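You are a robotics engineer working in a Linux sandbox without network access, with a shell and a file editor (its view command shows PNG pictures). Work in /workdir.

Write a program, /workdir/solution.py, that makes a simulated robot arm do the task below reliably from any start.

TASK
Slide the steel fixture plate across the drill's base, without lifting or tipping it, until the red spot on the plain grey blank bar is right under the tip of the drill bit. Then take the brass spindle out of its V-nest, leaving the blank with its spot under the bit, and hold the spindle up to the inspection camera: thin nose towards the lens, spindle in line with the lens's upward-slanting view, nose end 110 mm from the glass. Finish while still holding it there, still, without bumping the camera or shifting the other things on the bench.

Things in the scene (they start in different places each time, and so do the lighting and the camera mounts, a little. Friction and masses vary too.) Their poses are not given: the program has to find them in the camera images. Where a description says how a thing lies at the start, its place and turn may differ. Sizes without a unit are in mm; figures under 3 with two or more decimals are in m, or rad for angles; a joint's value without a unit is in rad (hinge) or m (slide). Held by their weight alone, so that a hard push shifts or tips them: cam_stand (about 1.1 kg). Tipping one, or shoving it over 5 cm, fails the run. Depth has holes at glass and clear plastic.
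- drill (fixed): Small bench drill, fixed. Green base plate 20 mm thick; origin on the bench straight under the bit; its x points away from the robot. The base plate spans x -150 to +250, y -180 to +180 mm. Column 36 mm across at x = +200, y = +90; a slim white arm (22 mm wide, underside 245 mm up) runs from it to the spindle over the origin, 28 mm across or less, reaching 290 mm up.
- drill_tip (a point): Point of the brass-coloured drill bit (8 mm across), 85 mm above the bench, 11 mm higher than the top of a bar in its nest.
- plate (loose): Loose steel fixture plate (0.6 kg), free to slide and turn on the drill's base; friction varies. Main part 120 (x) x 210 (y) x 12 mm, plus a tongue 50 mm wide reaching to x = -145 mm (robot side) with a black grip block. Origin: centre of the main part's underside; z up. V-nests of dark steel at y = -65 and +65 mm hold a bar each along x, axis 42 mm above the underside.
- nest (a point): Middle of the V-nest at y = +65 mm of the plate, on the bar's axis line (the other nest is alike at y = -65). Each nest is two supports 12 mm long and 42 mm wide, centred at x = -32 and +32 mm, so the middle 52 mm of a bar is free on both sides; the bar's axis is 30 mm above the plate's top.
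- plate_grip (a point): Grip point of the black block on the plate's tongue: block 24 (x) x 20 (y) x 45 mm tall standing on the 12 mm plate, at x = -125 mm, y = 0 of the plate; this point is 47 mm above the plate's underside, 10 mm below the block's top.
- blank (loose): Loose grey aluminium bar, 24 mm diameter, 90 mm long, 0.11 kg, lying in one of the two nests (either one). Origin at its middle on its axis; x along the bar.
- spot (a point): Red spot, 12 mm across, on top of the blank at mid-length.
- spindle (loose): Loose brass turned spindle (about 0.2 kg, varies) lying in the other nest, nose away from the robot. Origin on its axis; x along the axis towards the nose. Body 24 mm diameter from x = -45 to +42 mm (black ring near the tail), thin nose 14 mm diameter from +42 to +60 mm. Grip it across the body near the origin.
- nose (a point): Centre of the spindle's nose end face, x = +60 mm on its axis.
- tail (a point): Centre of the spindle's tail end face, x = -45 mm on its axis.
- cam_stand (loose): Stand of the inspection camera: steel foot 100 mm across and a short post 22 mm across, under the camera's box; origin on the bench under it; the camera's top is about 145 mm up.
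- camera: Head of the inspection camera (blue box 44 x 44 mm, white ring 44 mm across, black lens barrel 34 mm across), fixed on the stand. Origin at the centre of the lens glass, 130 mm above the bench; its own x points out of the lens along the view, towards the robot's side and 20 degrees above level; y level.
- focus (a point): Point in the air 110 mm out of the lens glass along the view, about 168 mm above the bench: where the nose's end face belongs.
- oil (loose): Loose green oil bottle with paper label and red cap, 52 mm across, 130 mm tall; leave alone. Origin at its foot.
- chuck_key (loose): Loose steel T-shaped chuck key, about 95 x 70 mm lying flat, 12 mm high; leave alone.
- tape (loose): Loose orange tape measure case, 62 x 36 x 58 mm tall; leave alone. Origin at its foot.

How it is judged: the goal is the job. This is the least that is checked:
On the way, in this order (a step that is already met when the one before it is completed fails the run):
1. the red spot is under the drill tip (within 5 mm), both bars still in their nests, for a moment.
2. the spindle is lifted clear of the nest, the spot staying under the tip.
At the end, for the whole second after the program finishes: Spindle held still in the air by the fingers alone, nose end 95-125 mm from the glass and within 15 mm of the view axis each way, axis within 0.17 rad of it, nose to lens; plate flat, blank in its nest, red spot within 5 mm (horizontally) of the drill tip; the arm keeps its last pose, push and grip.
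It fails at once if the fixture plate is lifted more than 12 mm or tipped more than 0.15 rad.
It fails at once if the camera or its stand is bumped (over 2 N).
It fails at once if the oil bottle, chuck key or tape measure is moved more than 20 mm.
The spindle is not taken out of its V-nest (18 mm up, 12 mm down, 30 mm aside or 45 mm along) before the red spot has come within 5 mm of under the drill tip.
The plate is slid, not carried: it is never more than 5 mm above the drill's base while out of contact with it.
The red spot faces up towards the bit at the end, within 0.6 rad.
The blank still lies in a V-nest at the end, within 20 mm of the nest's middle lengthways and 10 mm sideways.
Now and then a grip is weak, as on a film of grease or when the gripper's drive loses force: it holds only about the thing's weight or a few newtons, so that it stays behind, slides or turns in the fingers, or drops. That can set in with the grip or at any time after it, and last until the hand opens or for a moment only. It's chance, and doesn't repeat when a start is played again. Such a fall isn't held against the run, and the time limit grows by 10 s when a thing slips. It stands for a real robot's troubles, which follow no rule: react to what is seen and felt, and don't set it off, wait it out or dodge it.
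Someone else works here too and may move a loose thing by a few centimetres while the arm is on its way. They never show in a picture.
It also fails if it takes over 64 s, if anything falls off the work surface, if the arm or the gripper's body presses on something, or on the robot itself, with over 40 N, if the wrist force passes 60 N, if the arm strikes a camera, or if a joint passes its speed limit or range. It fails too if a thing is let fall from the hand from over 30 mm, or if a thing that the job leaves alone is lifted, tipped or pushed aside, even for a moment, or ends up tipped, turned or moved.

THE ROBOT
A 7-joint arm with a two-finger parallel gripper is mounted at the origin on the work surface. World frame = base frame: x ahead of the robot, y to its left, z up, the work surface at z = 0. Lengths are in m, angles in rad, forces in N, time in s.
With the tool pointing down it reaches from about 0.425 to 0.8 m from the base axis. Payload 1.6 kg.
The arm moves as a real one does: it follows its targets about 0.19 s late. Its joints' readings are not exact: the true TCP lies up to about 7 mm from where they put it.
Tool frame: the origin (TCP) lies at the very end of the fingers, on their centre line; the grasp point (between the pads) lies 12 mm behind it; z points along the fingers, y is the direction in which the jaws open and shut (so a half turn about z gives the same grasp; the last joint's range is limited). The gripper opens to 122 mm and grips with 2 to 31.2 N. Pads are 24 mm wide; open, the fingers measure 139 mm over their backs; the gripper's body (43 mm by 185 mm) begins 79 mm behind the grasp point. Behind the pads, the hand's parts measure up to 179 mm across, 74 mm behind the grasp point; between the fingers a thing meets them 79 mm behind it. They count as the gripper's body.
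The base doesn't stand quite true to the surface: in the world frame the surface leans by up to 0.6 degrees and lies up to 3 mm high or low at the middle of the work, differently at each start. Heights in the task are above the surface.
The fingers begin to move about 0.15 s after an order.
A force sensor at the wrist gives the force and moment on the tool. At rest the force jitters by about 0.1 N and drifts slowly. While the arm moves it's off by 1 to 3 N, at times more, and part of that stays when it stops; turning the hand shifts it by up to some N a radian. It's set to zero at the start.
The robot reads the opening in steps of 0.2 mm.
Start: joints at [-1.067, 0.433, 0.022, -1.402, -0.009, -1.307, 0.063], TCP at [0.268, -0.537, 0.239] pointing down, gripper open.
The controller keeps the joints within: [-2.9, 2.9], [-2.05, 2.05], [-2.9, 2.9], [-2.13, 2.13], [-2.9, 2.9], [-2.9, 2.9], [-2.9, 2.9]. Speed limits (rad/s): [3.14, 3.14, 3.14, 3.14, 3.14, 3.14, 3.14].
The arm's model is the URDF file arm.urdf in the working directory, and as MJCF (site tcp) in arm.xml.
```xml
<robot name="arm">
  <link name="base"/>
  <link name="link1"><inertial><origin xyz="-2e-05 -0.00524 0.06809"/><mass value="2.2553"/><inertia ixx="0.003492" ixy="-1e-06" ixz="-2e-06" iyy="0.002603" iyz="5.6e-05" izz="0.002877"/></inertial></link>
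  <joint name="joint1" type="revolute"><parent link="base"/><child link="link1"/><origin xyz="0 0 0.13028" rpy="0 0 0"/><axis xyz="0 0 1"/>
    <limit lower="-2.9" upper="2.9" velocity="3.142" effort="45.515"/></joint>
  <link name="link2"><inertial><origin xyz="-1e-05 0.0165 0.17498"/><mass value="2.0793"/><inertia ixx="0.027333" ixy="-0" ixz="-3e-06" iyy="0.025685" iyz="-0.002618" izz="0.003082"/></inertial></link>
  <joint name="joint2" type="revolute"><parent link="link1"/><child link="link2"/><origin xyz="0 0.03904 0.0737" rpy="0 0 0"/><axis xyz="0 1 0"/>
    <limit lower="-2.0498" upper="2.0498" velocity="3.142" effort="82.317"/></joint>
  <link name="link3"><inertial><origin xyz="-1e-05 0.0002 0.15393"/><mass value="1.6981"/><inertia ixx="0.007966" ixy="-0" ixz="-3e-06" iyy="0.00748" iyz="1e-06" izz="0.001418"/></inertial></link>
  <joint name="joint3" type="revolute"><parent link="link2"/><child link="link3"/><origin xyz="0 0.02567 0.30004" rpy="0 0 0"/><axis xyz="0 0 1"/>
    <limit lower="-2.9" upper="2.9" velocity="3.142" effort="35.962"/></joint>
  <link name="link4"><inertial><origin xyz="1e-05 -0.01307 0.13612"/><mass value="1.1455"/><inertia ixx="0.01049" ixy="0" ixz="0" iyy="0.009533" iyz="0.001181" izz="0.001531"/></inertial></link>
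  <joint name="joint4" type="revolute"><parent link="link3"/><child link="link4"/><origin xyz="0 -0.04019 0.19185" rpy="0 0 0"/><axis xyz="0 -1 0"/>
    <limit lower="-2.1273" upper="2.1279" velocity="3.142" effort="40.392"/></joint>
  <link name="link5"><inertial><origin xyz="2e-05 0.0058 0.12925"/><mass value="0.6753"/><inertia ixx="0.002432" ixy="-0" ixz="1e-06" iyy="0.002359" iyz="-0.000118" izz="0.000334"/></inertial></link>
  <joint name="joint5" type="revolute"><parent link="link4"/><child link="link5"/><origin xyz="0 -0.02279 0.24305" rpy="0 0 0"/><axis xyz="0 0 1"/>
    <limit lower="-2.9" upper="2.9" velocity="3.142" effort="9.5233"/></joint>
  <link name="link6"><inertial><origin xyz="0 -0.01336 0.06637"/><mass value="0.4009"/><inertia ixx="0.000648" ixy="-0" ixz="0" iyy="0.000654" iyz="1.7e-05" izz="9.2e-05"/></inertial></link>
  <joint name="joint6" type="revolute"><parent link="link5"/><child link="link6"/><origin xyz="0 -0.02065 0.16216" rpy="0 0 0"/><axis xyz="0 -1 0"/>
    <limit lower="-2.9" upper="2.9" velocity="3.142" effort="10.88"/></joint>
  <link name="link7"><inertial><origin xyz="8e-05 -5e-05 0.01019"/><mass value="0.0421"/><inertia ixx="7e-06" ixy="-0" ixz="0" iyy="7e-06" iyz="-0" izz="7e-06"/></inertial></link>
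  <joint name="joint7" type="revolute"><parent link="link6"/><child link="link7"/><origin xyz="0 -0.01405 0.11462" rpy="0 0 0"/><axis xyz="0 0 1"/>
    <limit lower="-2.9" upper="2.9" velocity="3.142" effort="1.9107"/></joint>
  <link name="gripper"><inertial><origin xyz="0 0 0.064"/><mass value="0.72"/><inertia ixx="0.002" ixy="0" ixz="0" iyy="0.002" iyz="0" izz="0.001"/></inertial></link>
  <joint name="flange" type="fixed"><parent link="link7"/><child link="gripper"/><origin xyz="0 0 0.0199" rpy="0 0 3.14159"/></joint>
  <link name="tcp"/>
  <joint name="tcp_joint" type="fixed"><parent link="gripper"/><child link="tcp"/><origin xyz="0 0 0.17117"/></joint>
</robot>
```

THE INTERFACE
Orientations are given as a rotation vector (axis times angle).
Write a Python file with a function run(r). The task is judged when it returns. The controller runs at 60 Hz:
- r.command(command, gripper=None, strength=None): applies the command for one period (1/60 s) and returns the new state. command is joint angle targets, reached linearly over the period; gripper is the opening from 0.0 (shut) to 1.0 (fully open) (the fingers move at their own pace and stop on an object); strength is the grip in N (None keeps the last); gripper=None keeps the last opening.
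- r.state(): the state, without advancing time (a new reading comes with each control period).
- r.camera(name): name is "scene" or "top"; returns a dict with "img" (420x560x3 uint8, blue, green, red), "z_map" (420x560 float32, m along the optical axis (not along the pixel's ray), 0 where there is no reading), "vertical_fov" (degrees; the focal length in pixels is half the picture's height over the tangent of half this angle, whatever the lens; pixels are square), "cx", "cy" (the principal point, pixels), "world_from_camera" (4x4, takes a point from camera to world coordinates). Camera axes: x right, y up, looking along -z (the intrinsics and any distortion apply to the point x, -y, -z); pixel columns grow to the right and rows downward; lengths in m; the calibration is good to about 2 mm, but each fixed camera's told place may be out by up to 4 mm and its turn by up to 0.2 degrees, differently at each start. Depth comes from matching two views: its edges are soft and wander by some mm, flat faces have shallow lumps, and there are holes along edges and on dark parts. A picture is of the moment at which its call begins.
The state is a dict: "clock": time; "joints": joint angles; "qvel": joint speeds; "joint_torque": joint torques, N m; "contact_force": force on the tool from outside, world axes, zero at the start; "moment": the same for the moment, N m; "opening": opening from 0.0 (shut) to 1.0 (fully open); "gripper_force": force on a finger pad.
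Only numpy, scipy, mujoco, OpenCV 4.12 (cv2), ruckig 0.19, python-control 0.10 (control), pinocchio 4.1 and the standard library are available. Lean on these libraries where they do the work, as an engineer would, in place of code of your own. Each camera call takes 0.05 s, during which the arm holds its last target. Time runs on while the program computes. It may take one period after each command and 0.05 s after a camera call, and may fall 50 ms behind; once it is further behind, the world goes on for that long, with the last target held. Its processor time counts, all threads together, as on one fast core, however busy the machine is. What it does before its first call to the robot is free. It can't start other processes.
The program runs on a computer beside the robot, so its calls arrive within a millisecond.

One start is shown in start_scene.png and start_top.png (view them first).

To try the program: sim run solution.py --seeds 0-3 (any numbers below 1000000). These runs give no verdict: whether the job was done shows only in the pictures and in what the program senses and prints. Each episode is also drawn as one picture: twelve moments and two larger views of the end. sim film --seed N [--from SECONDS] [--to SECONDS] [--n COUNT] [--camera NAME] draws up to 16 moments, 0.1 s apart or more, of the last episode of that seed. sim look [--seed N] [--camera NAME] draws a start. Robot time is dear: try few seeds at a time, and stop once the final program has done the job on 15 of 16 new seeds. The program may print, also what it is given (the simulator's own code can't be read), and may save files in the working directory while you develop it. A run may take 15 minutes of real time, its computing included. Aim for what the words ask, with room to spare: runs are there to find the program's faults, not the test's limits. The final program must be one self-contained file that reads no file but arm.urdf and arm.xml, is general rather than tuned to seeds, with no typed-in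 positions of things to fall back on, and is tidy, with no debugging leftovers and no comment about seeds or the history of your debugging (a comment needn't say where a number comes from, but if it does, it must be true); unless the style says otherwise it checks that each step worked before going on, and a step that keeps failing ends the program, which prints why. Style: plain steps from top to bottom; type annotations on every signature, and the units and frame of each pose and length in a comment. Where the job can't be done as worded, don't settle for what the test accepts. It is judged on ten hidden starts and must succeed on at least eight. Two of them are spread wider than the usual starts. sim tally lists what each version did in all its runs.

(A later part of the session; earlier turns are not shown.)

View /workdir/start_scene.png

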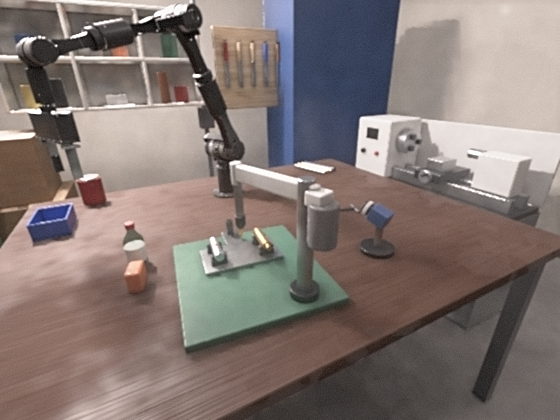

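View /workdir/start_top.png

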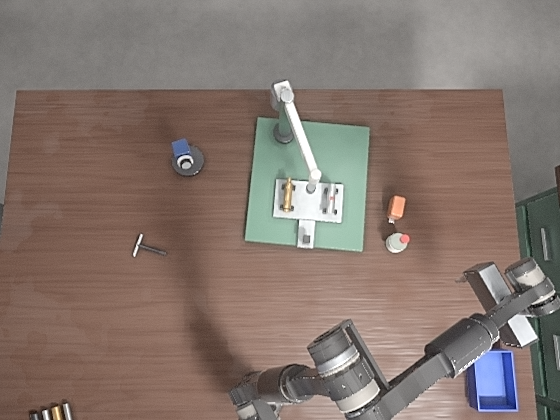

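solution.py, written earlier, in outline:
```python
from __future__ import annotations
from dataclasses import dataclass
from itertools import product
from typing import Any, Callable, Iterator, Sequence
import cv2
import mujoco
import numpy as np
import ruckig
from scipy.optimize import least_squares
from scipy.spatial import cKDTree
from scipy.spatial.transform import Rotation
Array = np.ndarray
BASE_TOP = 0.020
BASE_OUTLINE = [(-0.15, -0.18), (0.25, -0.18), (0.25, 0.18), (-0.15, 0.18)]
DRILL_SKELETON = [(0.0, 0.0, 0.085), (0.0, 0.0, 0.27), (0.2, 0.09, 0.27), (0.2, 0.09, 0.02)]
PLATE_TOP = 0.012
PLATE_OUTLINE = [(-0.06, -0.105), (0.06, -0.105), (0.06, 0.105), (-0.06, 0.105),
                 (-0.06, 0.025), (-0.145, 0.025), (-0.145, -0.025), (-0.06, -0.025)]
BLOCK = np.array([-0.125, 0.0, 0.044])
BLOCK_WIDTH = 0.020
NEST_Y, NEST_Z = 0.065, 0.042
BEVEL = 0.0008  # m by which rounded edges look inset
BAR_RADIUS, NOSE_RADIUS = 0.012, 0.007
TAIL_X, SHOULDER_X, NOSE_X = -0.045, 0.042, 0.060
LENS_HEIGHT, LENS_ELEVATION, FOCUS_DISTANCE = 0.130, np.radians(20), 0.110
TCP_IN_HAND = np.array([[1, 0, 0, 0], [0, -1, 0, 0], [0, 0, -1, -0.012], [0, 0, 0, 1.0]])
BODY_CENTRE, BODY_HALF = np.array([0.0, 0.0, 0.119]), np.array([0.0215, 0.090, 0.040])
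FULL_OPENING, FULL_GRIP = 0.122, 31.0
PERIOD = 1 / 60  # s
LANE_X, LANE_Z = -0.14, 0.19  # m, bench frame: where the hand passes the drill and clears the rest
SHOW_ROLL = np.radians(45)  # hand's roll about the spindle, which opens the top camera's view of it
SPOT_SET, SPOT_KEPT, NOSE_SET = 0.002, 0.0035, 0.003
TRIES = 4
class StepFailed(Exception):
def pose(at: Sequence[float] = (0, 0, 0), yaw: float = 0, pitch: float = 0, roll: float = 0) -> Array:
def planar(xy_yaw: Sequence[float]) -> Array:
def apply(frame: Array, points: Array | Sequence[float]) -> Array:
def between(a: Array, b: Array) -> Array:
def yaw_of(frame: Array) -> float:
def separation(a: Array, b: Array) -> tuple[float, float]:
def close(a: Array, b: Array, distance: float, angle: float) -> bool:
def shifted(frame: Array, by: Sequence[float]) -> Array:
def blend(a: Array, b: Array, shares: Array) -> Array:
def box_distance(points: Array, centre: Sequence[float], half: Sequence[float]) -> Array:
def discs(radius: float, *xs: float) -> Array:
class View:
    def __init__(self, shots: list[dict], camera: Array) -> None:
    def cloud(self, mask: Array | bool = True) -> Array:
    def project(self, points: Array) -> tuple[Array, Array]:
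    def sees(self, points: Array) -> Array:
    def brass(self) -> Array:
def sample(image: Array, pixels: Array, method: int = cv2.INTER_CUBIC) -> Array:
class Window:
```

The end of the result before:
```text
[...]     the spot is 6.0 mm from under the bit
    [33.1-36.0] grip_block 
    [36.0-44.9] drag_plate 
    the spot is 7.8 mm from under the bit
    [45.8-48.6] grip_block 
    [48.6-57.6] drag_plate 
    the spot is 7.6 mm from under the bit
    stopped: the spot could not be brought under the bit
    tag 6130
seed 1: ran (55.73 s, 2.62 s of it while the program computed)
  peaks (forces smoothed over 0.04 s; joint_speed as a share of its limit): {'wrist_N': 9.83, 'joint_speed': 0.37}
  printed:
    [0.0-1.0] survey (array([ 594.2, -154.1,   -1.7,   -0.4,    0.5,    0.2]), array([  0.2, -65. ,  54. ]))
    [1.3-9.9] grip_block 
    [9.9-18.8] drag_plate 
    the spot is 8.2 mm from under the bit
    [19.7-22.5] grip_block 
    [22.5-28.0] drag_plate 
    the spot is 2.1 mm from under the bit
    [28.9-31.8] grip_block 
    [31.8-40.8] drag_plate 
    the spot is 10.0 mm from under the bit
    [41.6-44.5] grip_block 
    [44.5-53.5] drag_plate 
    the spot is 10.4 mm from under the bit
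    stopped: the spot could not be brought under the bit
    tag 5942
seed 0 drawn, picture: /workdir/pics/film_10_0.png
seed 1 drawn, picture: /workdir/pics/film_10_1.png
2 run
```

```bash
cd /workdir; cat > dev/pl.py <<'E'
import sys,pickle;sys.path.insert(0,'.')
from solution import *
import matplotlib; matplotlib.use('Agg'); import matplotlib.pyplot as plt
d=pickle.load(open(f'dev/r_{sys.argv[1]}.pkl','rb'));t0,t1=map(float,sys.argv[2:4])
L=[s for s in d['L'] if t0<s['clock']<t1];t=[s['clock'] for s in L]
class R:
    def state(s):return L[0]
A=Arm(R(),d['bench']);H=np.array([A.hand_at(s['joints']) for s in L]);C=np.array([A.hand_at(s['cmd']) for s in L])
fig,a=plt.subplots(7,1,figsize=(18,16),sharex=True)
for k in range(3):a[k].plot(t,H[:,k,3]*1e3,t,C[:,k,3]*1e3)
a[3].plot(t,np.degrees(Rotation.from_matrix(H[:,:3,:3]).as_euler('ZYX')));a[3].set_prop_cycle(None);a[3].plot(t,np.degrees(Rotation.from_matrix(C[:,:3,:3]).as_euler('ZYX')),'--')
a[4].plot(t,[s['contact_force'] for s in L]);a[5].plot(t,[s['moment'] for s in L]);a[6].plot(t,[(s['opening']*122,s['gripper_force']) for s in L])
for x in a:x.grid()
plt.tight_layout();plt.savefig('dev/c.png')
E
python dev/pl.py 5942 9 29
```

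View /workdir/dev/c.png

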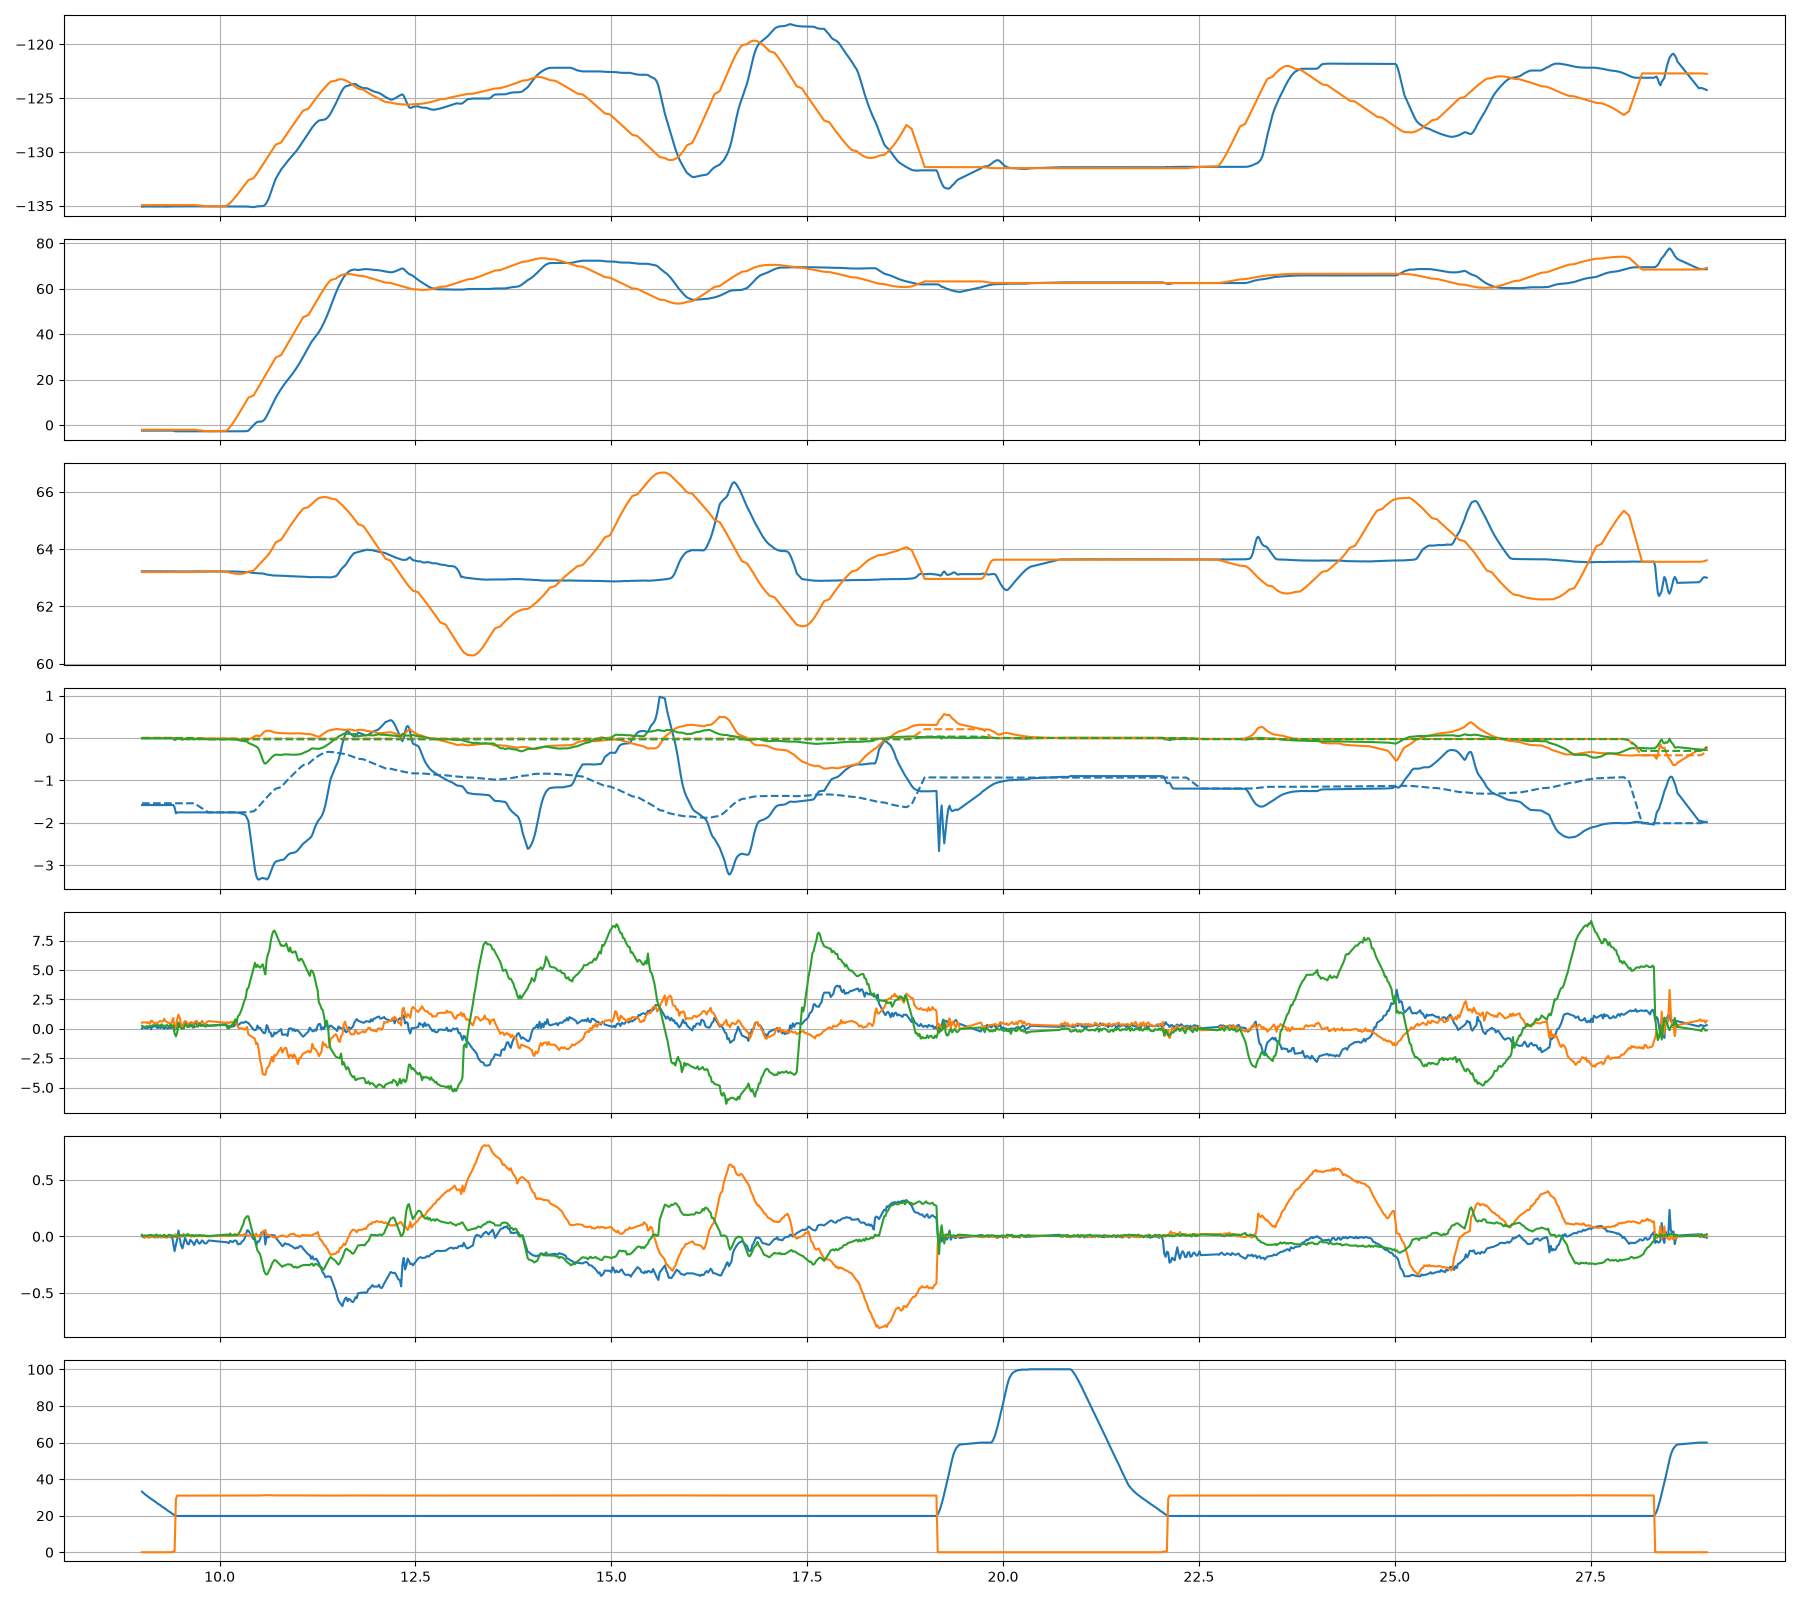

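```bash
cd /workdir; cat > dev/id.py <<'E'
import pickle,numpy as np,mujoco
import matplotlib; matplotlib.use('Agg'); import matplotlib.pyplot as plt
M=mujoco.MjModel.from_xml_path('arm.xml');D=mujoco.MjData(M)
fig,a=plt.subplots(7,2,figsize=(22,17))
for c,(f,t0,t1) in enumerate((('e_2714',5.5,13),('r_5942',9,21))):
    L=[s for s in pickle.load(open(f'dev/{f}.pkl','rb'))['L'] if t0<s['clock']<t1];t=np.array([s['clock'] for s in L]);G=[]
    for s in L: D.qpos[:]=s['joints'];mujoco.mj_forward(M,D);G.append(D.qfrc_bias.copy())
    tau=np.array([s['joint_torque'] for s in L])-G;q=np.array([s['joints'] for s in L]);u=np.array([s['cmd'] for s in L])
    ud=np.array([np.interp(t-.19,t,u[:,j]) for j in range(7)]).T
    for j in range(7):
        x=a[j,c];x.plot(t,(ud-q)[:,j]*1e3,'b');x.plot(t,(q[:,j]-q[0,j])*1e2,'g');x.grid();x.twinx().plot(t,tau[:,j],'r',lw=.7)
plt.tight_layout();plt.savefig('dev/c.png',dpi=90)
E
python dev/id.py
```

View /workdir/dev/c.png

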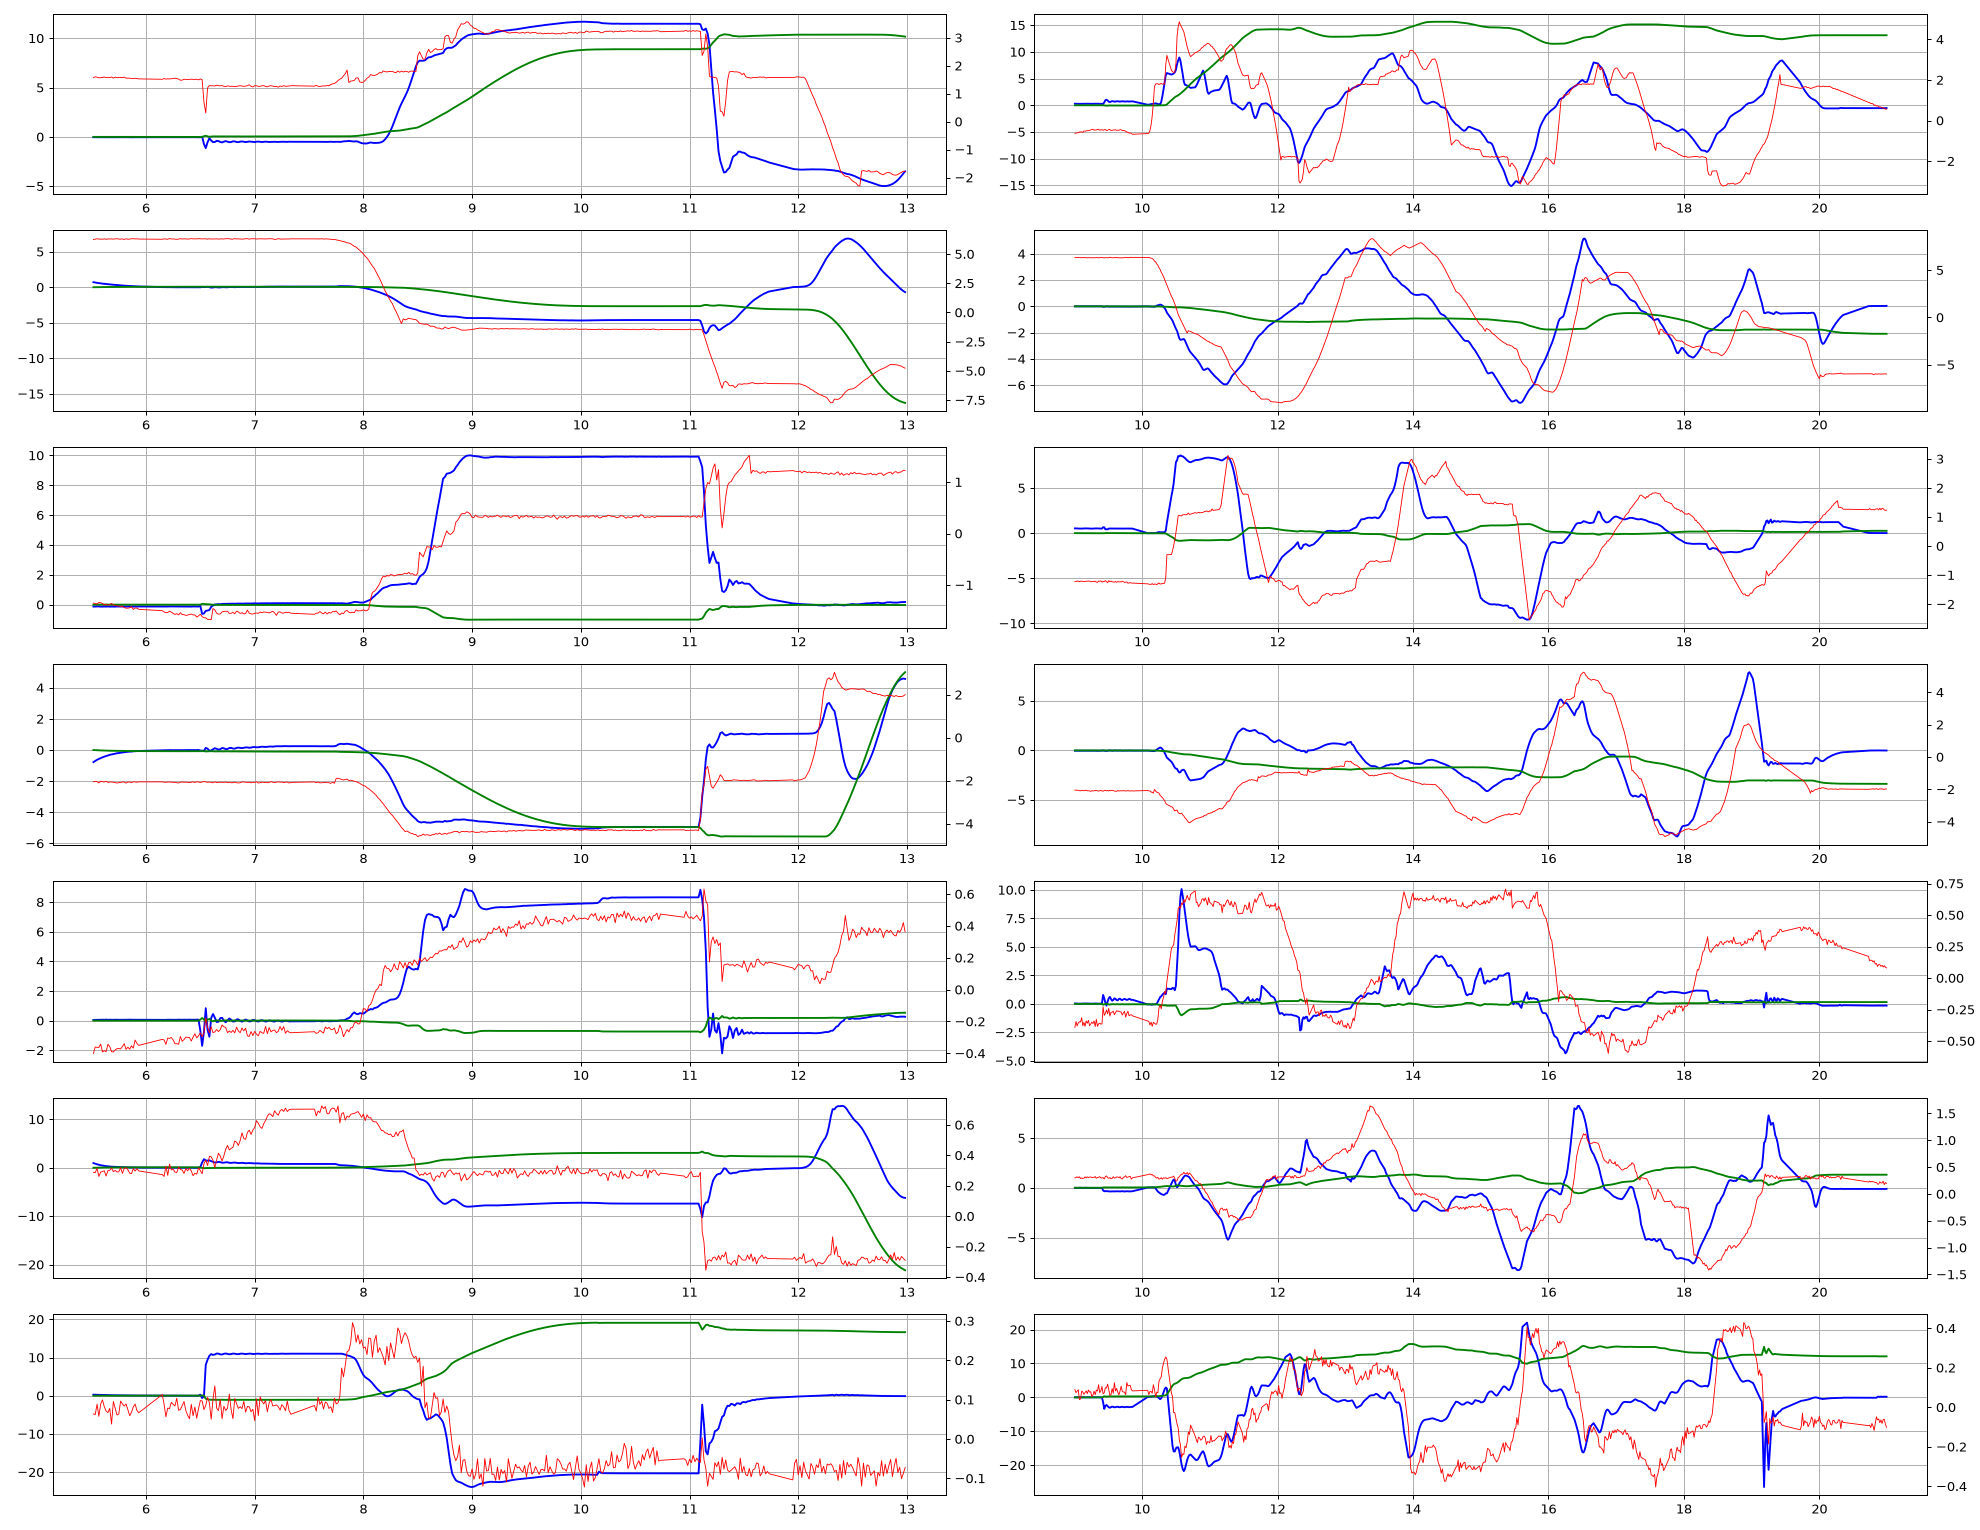

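```bash
cd /workdir; sed -i "s/(('e_2714',5.5,13),('r_5942',9,21))/(('e_2714',17,25),('r_5942',21.5,29.5))/; s/subplots(7,2/subplots(8,2/; s/^    for j in range(7):/    a[7,c].plot(t,[s['contact_force'] for s in L]);a[7,c].grid()\n    for j in range(7):/" dev/id.py; python dev/id.py
```

View /workdir/dev/c.png

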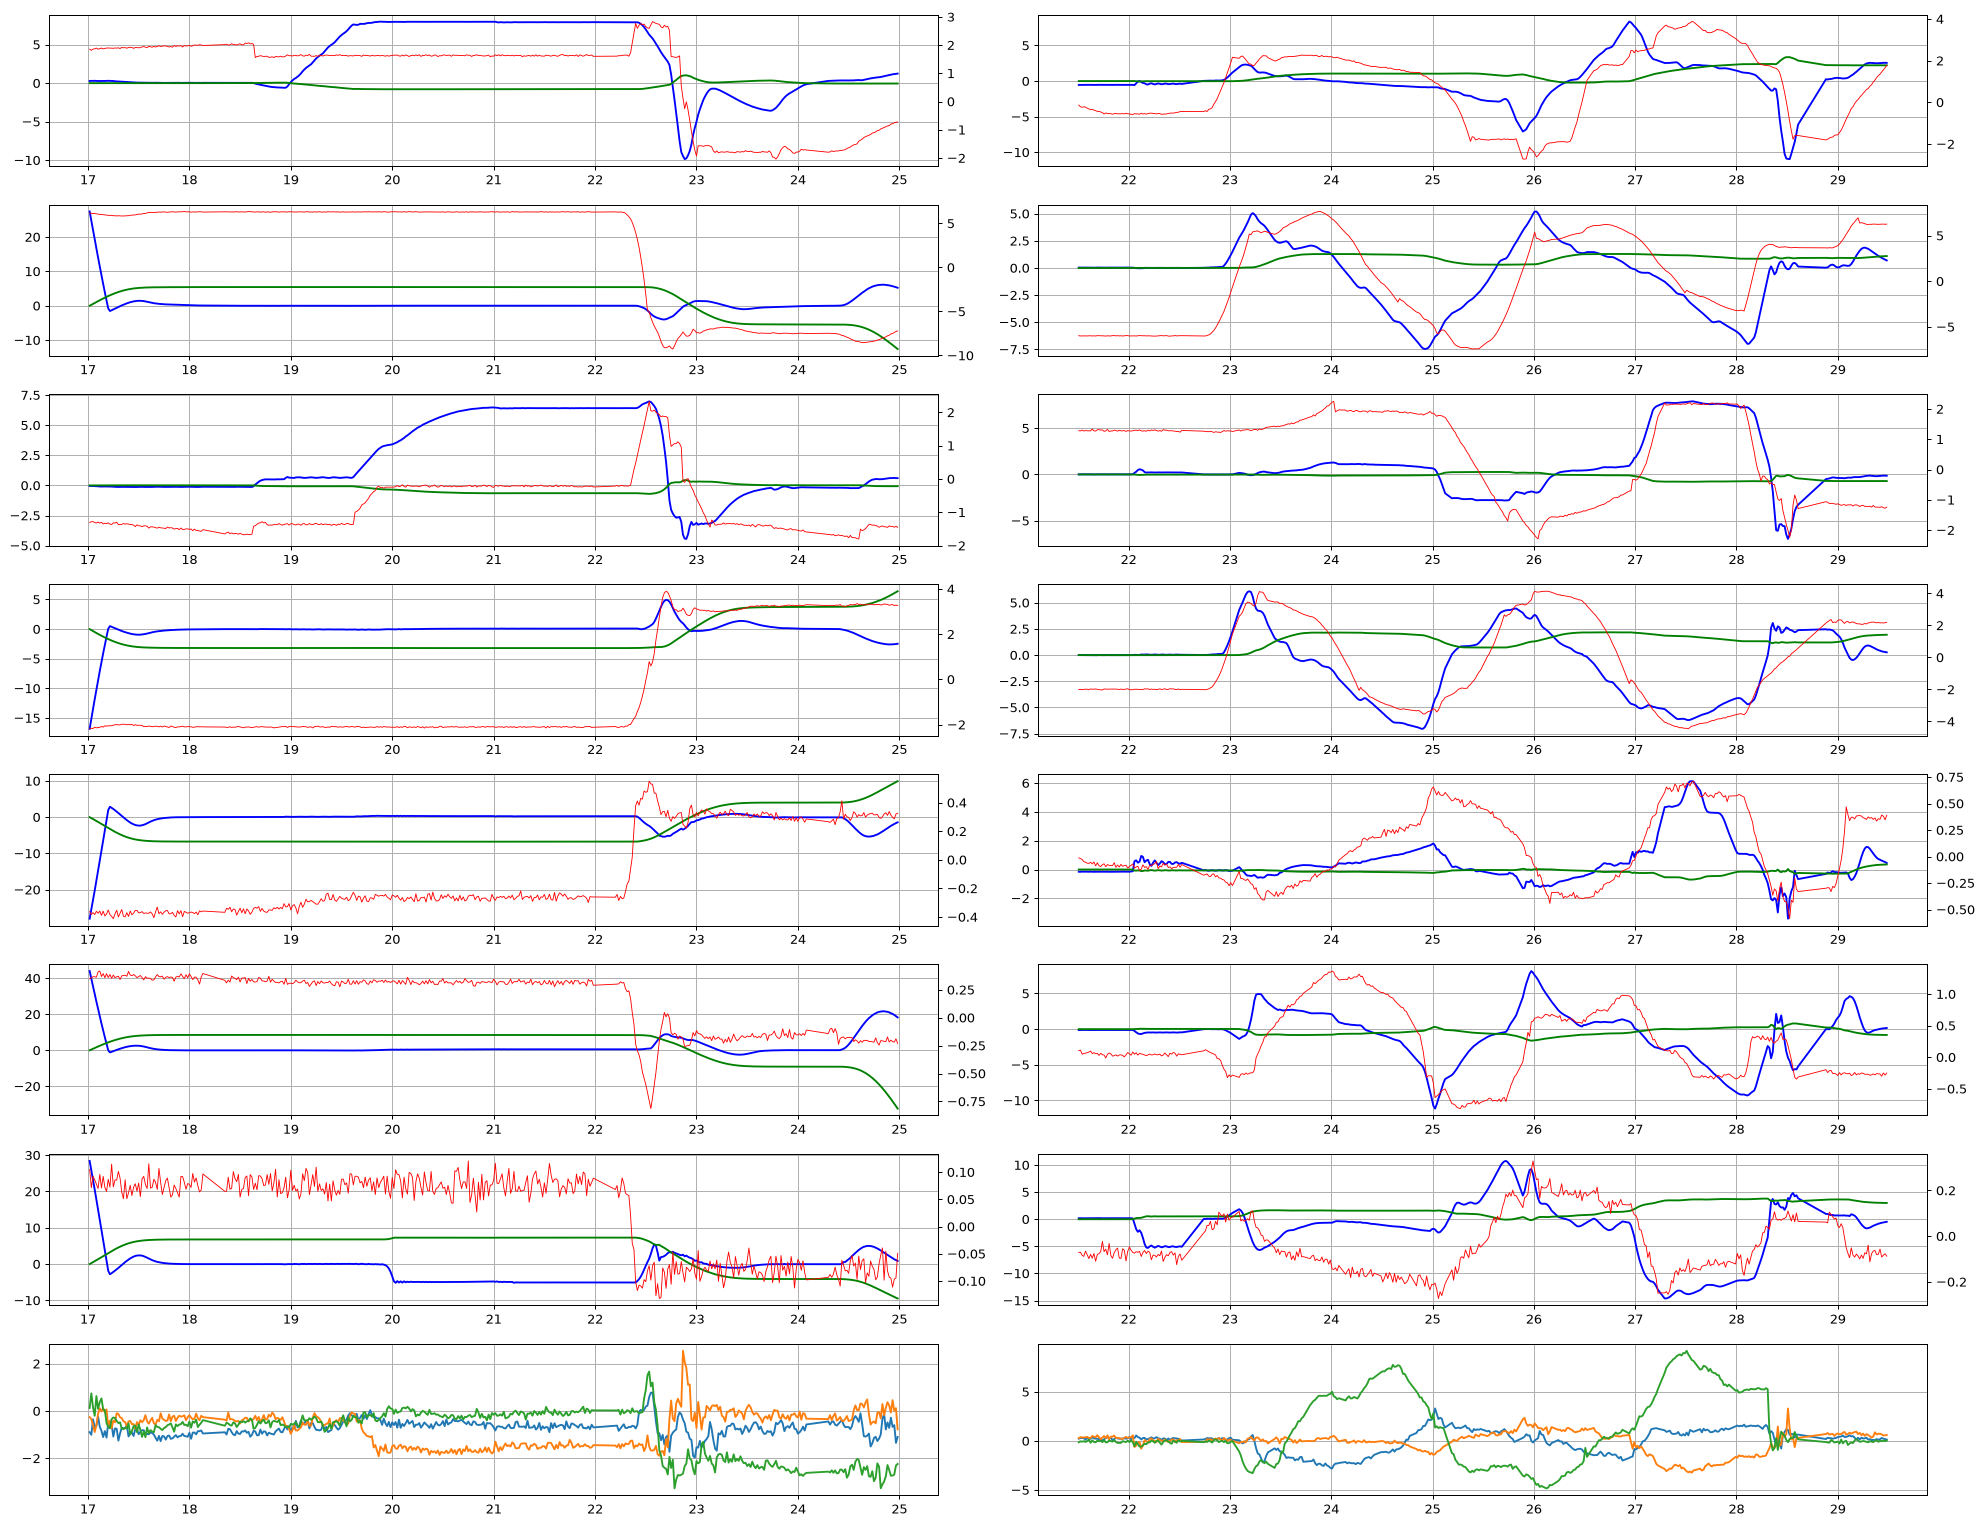

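```bash
cd /workdir; cat > dev/x2.txt <<'E'

def drag2(cell,unloaded,kz,ki,z0,T=5.):
    arm=cell.arm;plate=find_plate(*cell.cameras.look(1));held=between(arm.hand(),plate)
    start=arm.target();s0=apply(plate,cell.spot)*(1,1,0);y0=yaw_of(plate);fz=0;bias=np.zeros(3);out=[]
    dur=.7+np.linalg.norm(s0)/.045;n=0;hs=held.copy()
    def share(t):u=np.clip(t/dur,0,1);return 1-u*u*(3-2*u)
    while n*PERIOD<dur+2.2:
        for _ in range(18):
            n+=1;t=n*PERIOD
            hs=blend(hs,held,np.array([.08]))[0]
            e=s0*share(t-.19)-apply(arm.hand()@held,cell.spot)*(1,1,0);bias+=ki*e*PERIOD
            fz+=.3*(arm.force()[2]-unloaded-fz)
            tg=shifted(start,s0*share(t)-apply(start@hs,cell.spot)*(1,1,0)+bias+(0,0,z0+kz*fz))
            arm.tick(arm.solve(tg,arm.command))
        hand=arm.hand();ex=hand@held
        plate,_=fit_edges(cell.cameras.view('top',1),PLATE_EDGES,pose((*ex[:2,3],BASE_TOP),yaw_of(ex)),(3,2));held=between(hand,plate)
        if t>dur-.2:out.append(apply(plate,cell.spot)[:2]*1e3)
    print(kz,ki,z0,s0[:2]*1e3,'->',*out)
def run(r):
    p=Proxy(r);cell=survey(p);arm=cell.arm;plate=find_plate(*cell.cameras.look());sp=cell.spot.copy()
    u=arm.force()[2];grip_block(cell,plate)
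    for (kz,ki,z0),off in zip([(4e-4,0,0)]*3+[(4e-4,.8,0)]*2+[(0,1.,-.003)]*2,[(0,0),(.02,.06),(.016,.055),(0,0),(.02,.06),(0,0),(.02,.06)]):
        cell.spot=sp+(*off,0);drag2(cell,u,kz,ki,z0)
        arm.relax();arm.open_to(.04);print('   released',apply(find_plate(*cell.cameras.look()),cell.spot)[:2]*1e3);u=arm.force()[2];arm.close_on(.02)
    pickle.dump(dict(L=p.L,bench=arm.bench),open('dev/r_x.pkl','wb'))
E
cat solution.py dev/wrap.txt dev/x2.txt > dev/w.py; sim run dev/w.py --seeds 1; python dev/pl.py x 9 70
```

View /workdir/dev/c.png

```text
seed 1: ran (61.89 s, 2.54 s of it while the program computed)
  peaks (forces smoothed over 0.04 s; joint_speed as a share of its limit): {'wrist_N': 12.72, 'joint_speed': 0.32}
  printed:
    0.0004 0 0 [-11.4 -69.8] -> [-0.9 -4.4] [-1.3  0.1] [-1.4  0.2] [-1.4  0.3] [-1.3  0.4] [-0.4  0.6] [1.1 0.9] [1.1 1. ] [1.8 1.1]
       released [1.5 1.1]
    0.0004 0 0 [23.3 60.6] -> [0.6 1.9] [ 0.1 -0. ] [ 0.1 -0.1] [ 0.1 -0.1] [ 0.  -0.1] [ 0.1 -0.1] [ 0.1 -0.1] [ 0.2 -0.1] [ 0.  -0.1]
       released [-0.1 -0.1]
    0.0004 0 0 [-3.9 -5. ] -> [-1.2 -0.3] [-0.1  0.1] [-0.1  0.1] [0.1 0.1] [0.6 0.1] [0.6 0.1] [0.5 0.1] [0.5 0.1] [0.6 0.1]
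       released [0.5 0.1]
    0.0004 0.8 0 [-16.8 -54.4] -> [-0.6 -4. ] [ 1.1 -0.2] [0.8 0.1] [0.8 0. ] [0.9 0.1] [0.8 0.1] [0.3 0.6] [-0.   1.3] [-0.2  1.5]
       released [-0.4  1.5]
    0.0004 0.8 0 [21.3 60.9] -> [1.  2.1] [0.2 0.2] [0.1 0.2] [0.1 0.2] [0.  0.1] [-0.2 -0.2] [-0.2 -0.2] [-0.2 -0.2] [-0.2 -0.2]
       released [-0.3 -0.2]
    0 1.0 -0.003 [-21.2 -59.9] -> [-1.  -3.1] [ 1.3 -1.1] [ 0.6 -0.2] [ 0.9 -0.4] [ 0.6 -0.2] [ 0.5 -0.2] [ 0.8 -0.4] [ 0.8 -0.3] [ 0.9 -0.5]
       released [ 0.6 -0.1]
    0 1.0 -0.003 [22.3 59. ] -> [2.9 2.6] [2.  0.9] [1.6 0.7] [ 0.9 -0.1] [ 0.9 -0.1] [ 0.9 -0.1] [ 0.9 -0. ] [ 0.9 -0.1] [ 0.9 -0. ]
       released [ 1.1 -0. ]
seed 1 drawn, picture: /workdir/pics/film_11_1.png
1 run
```

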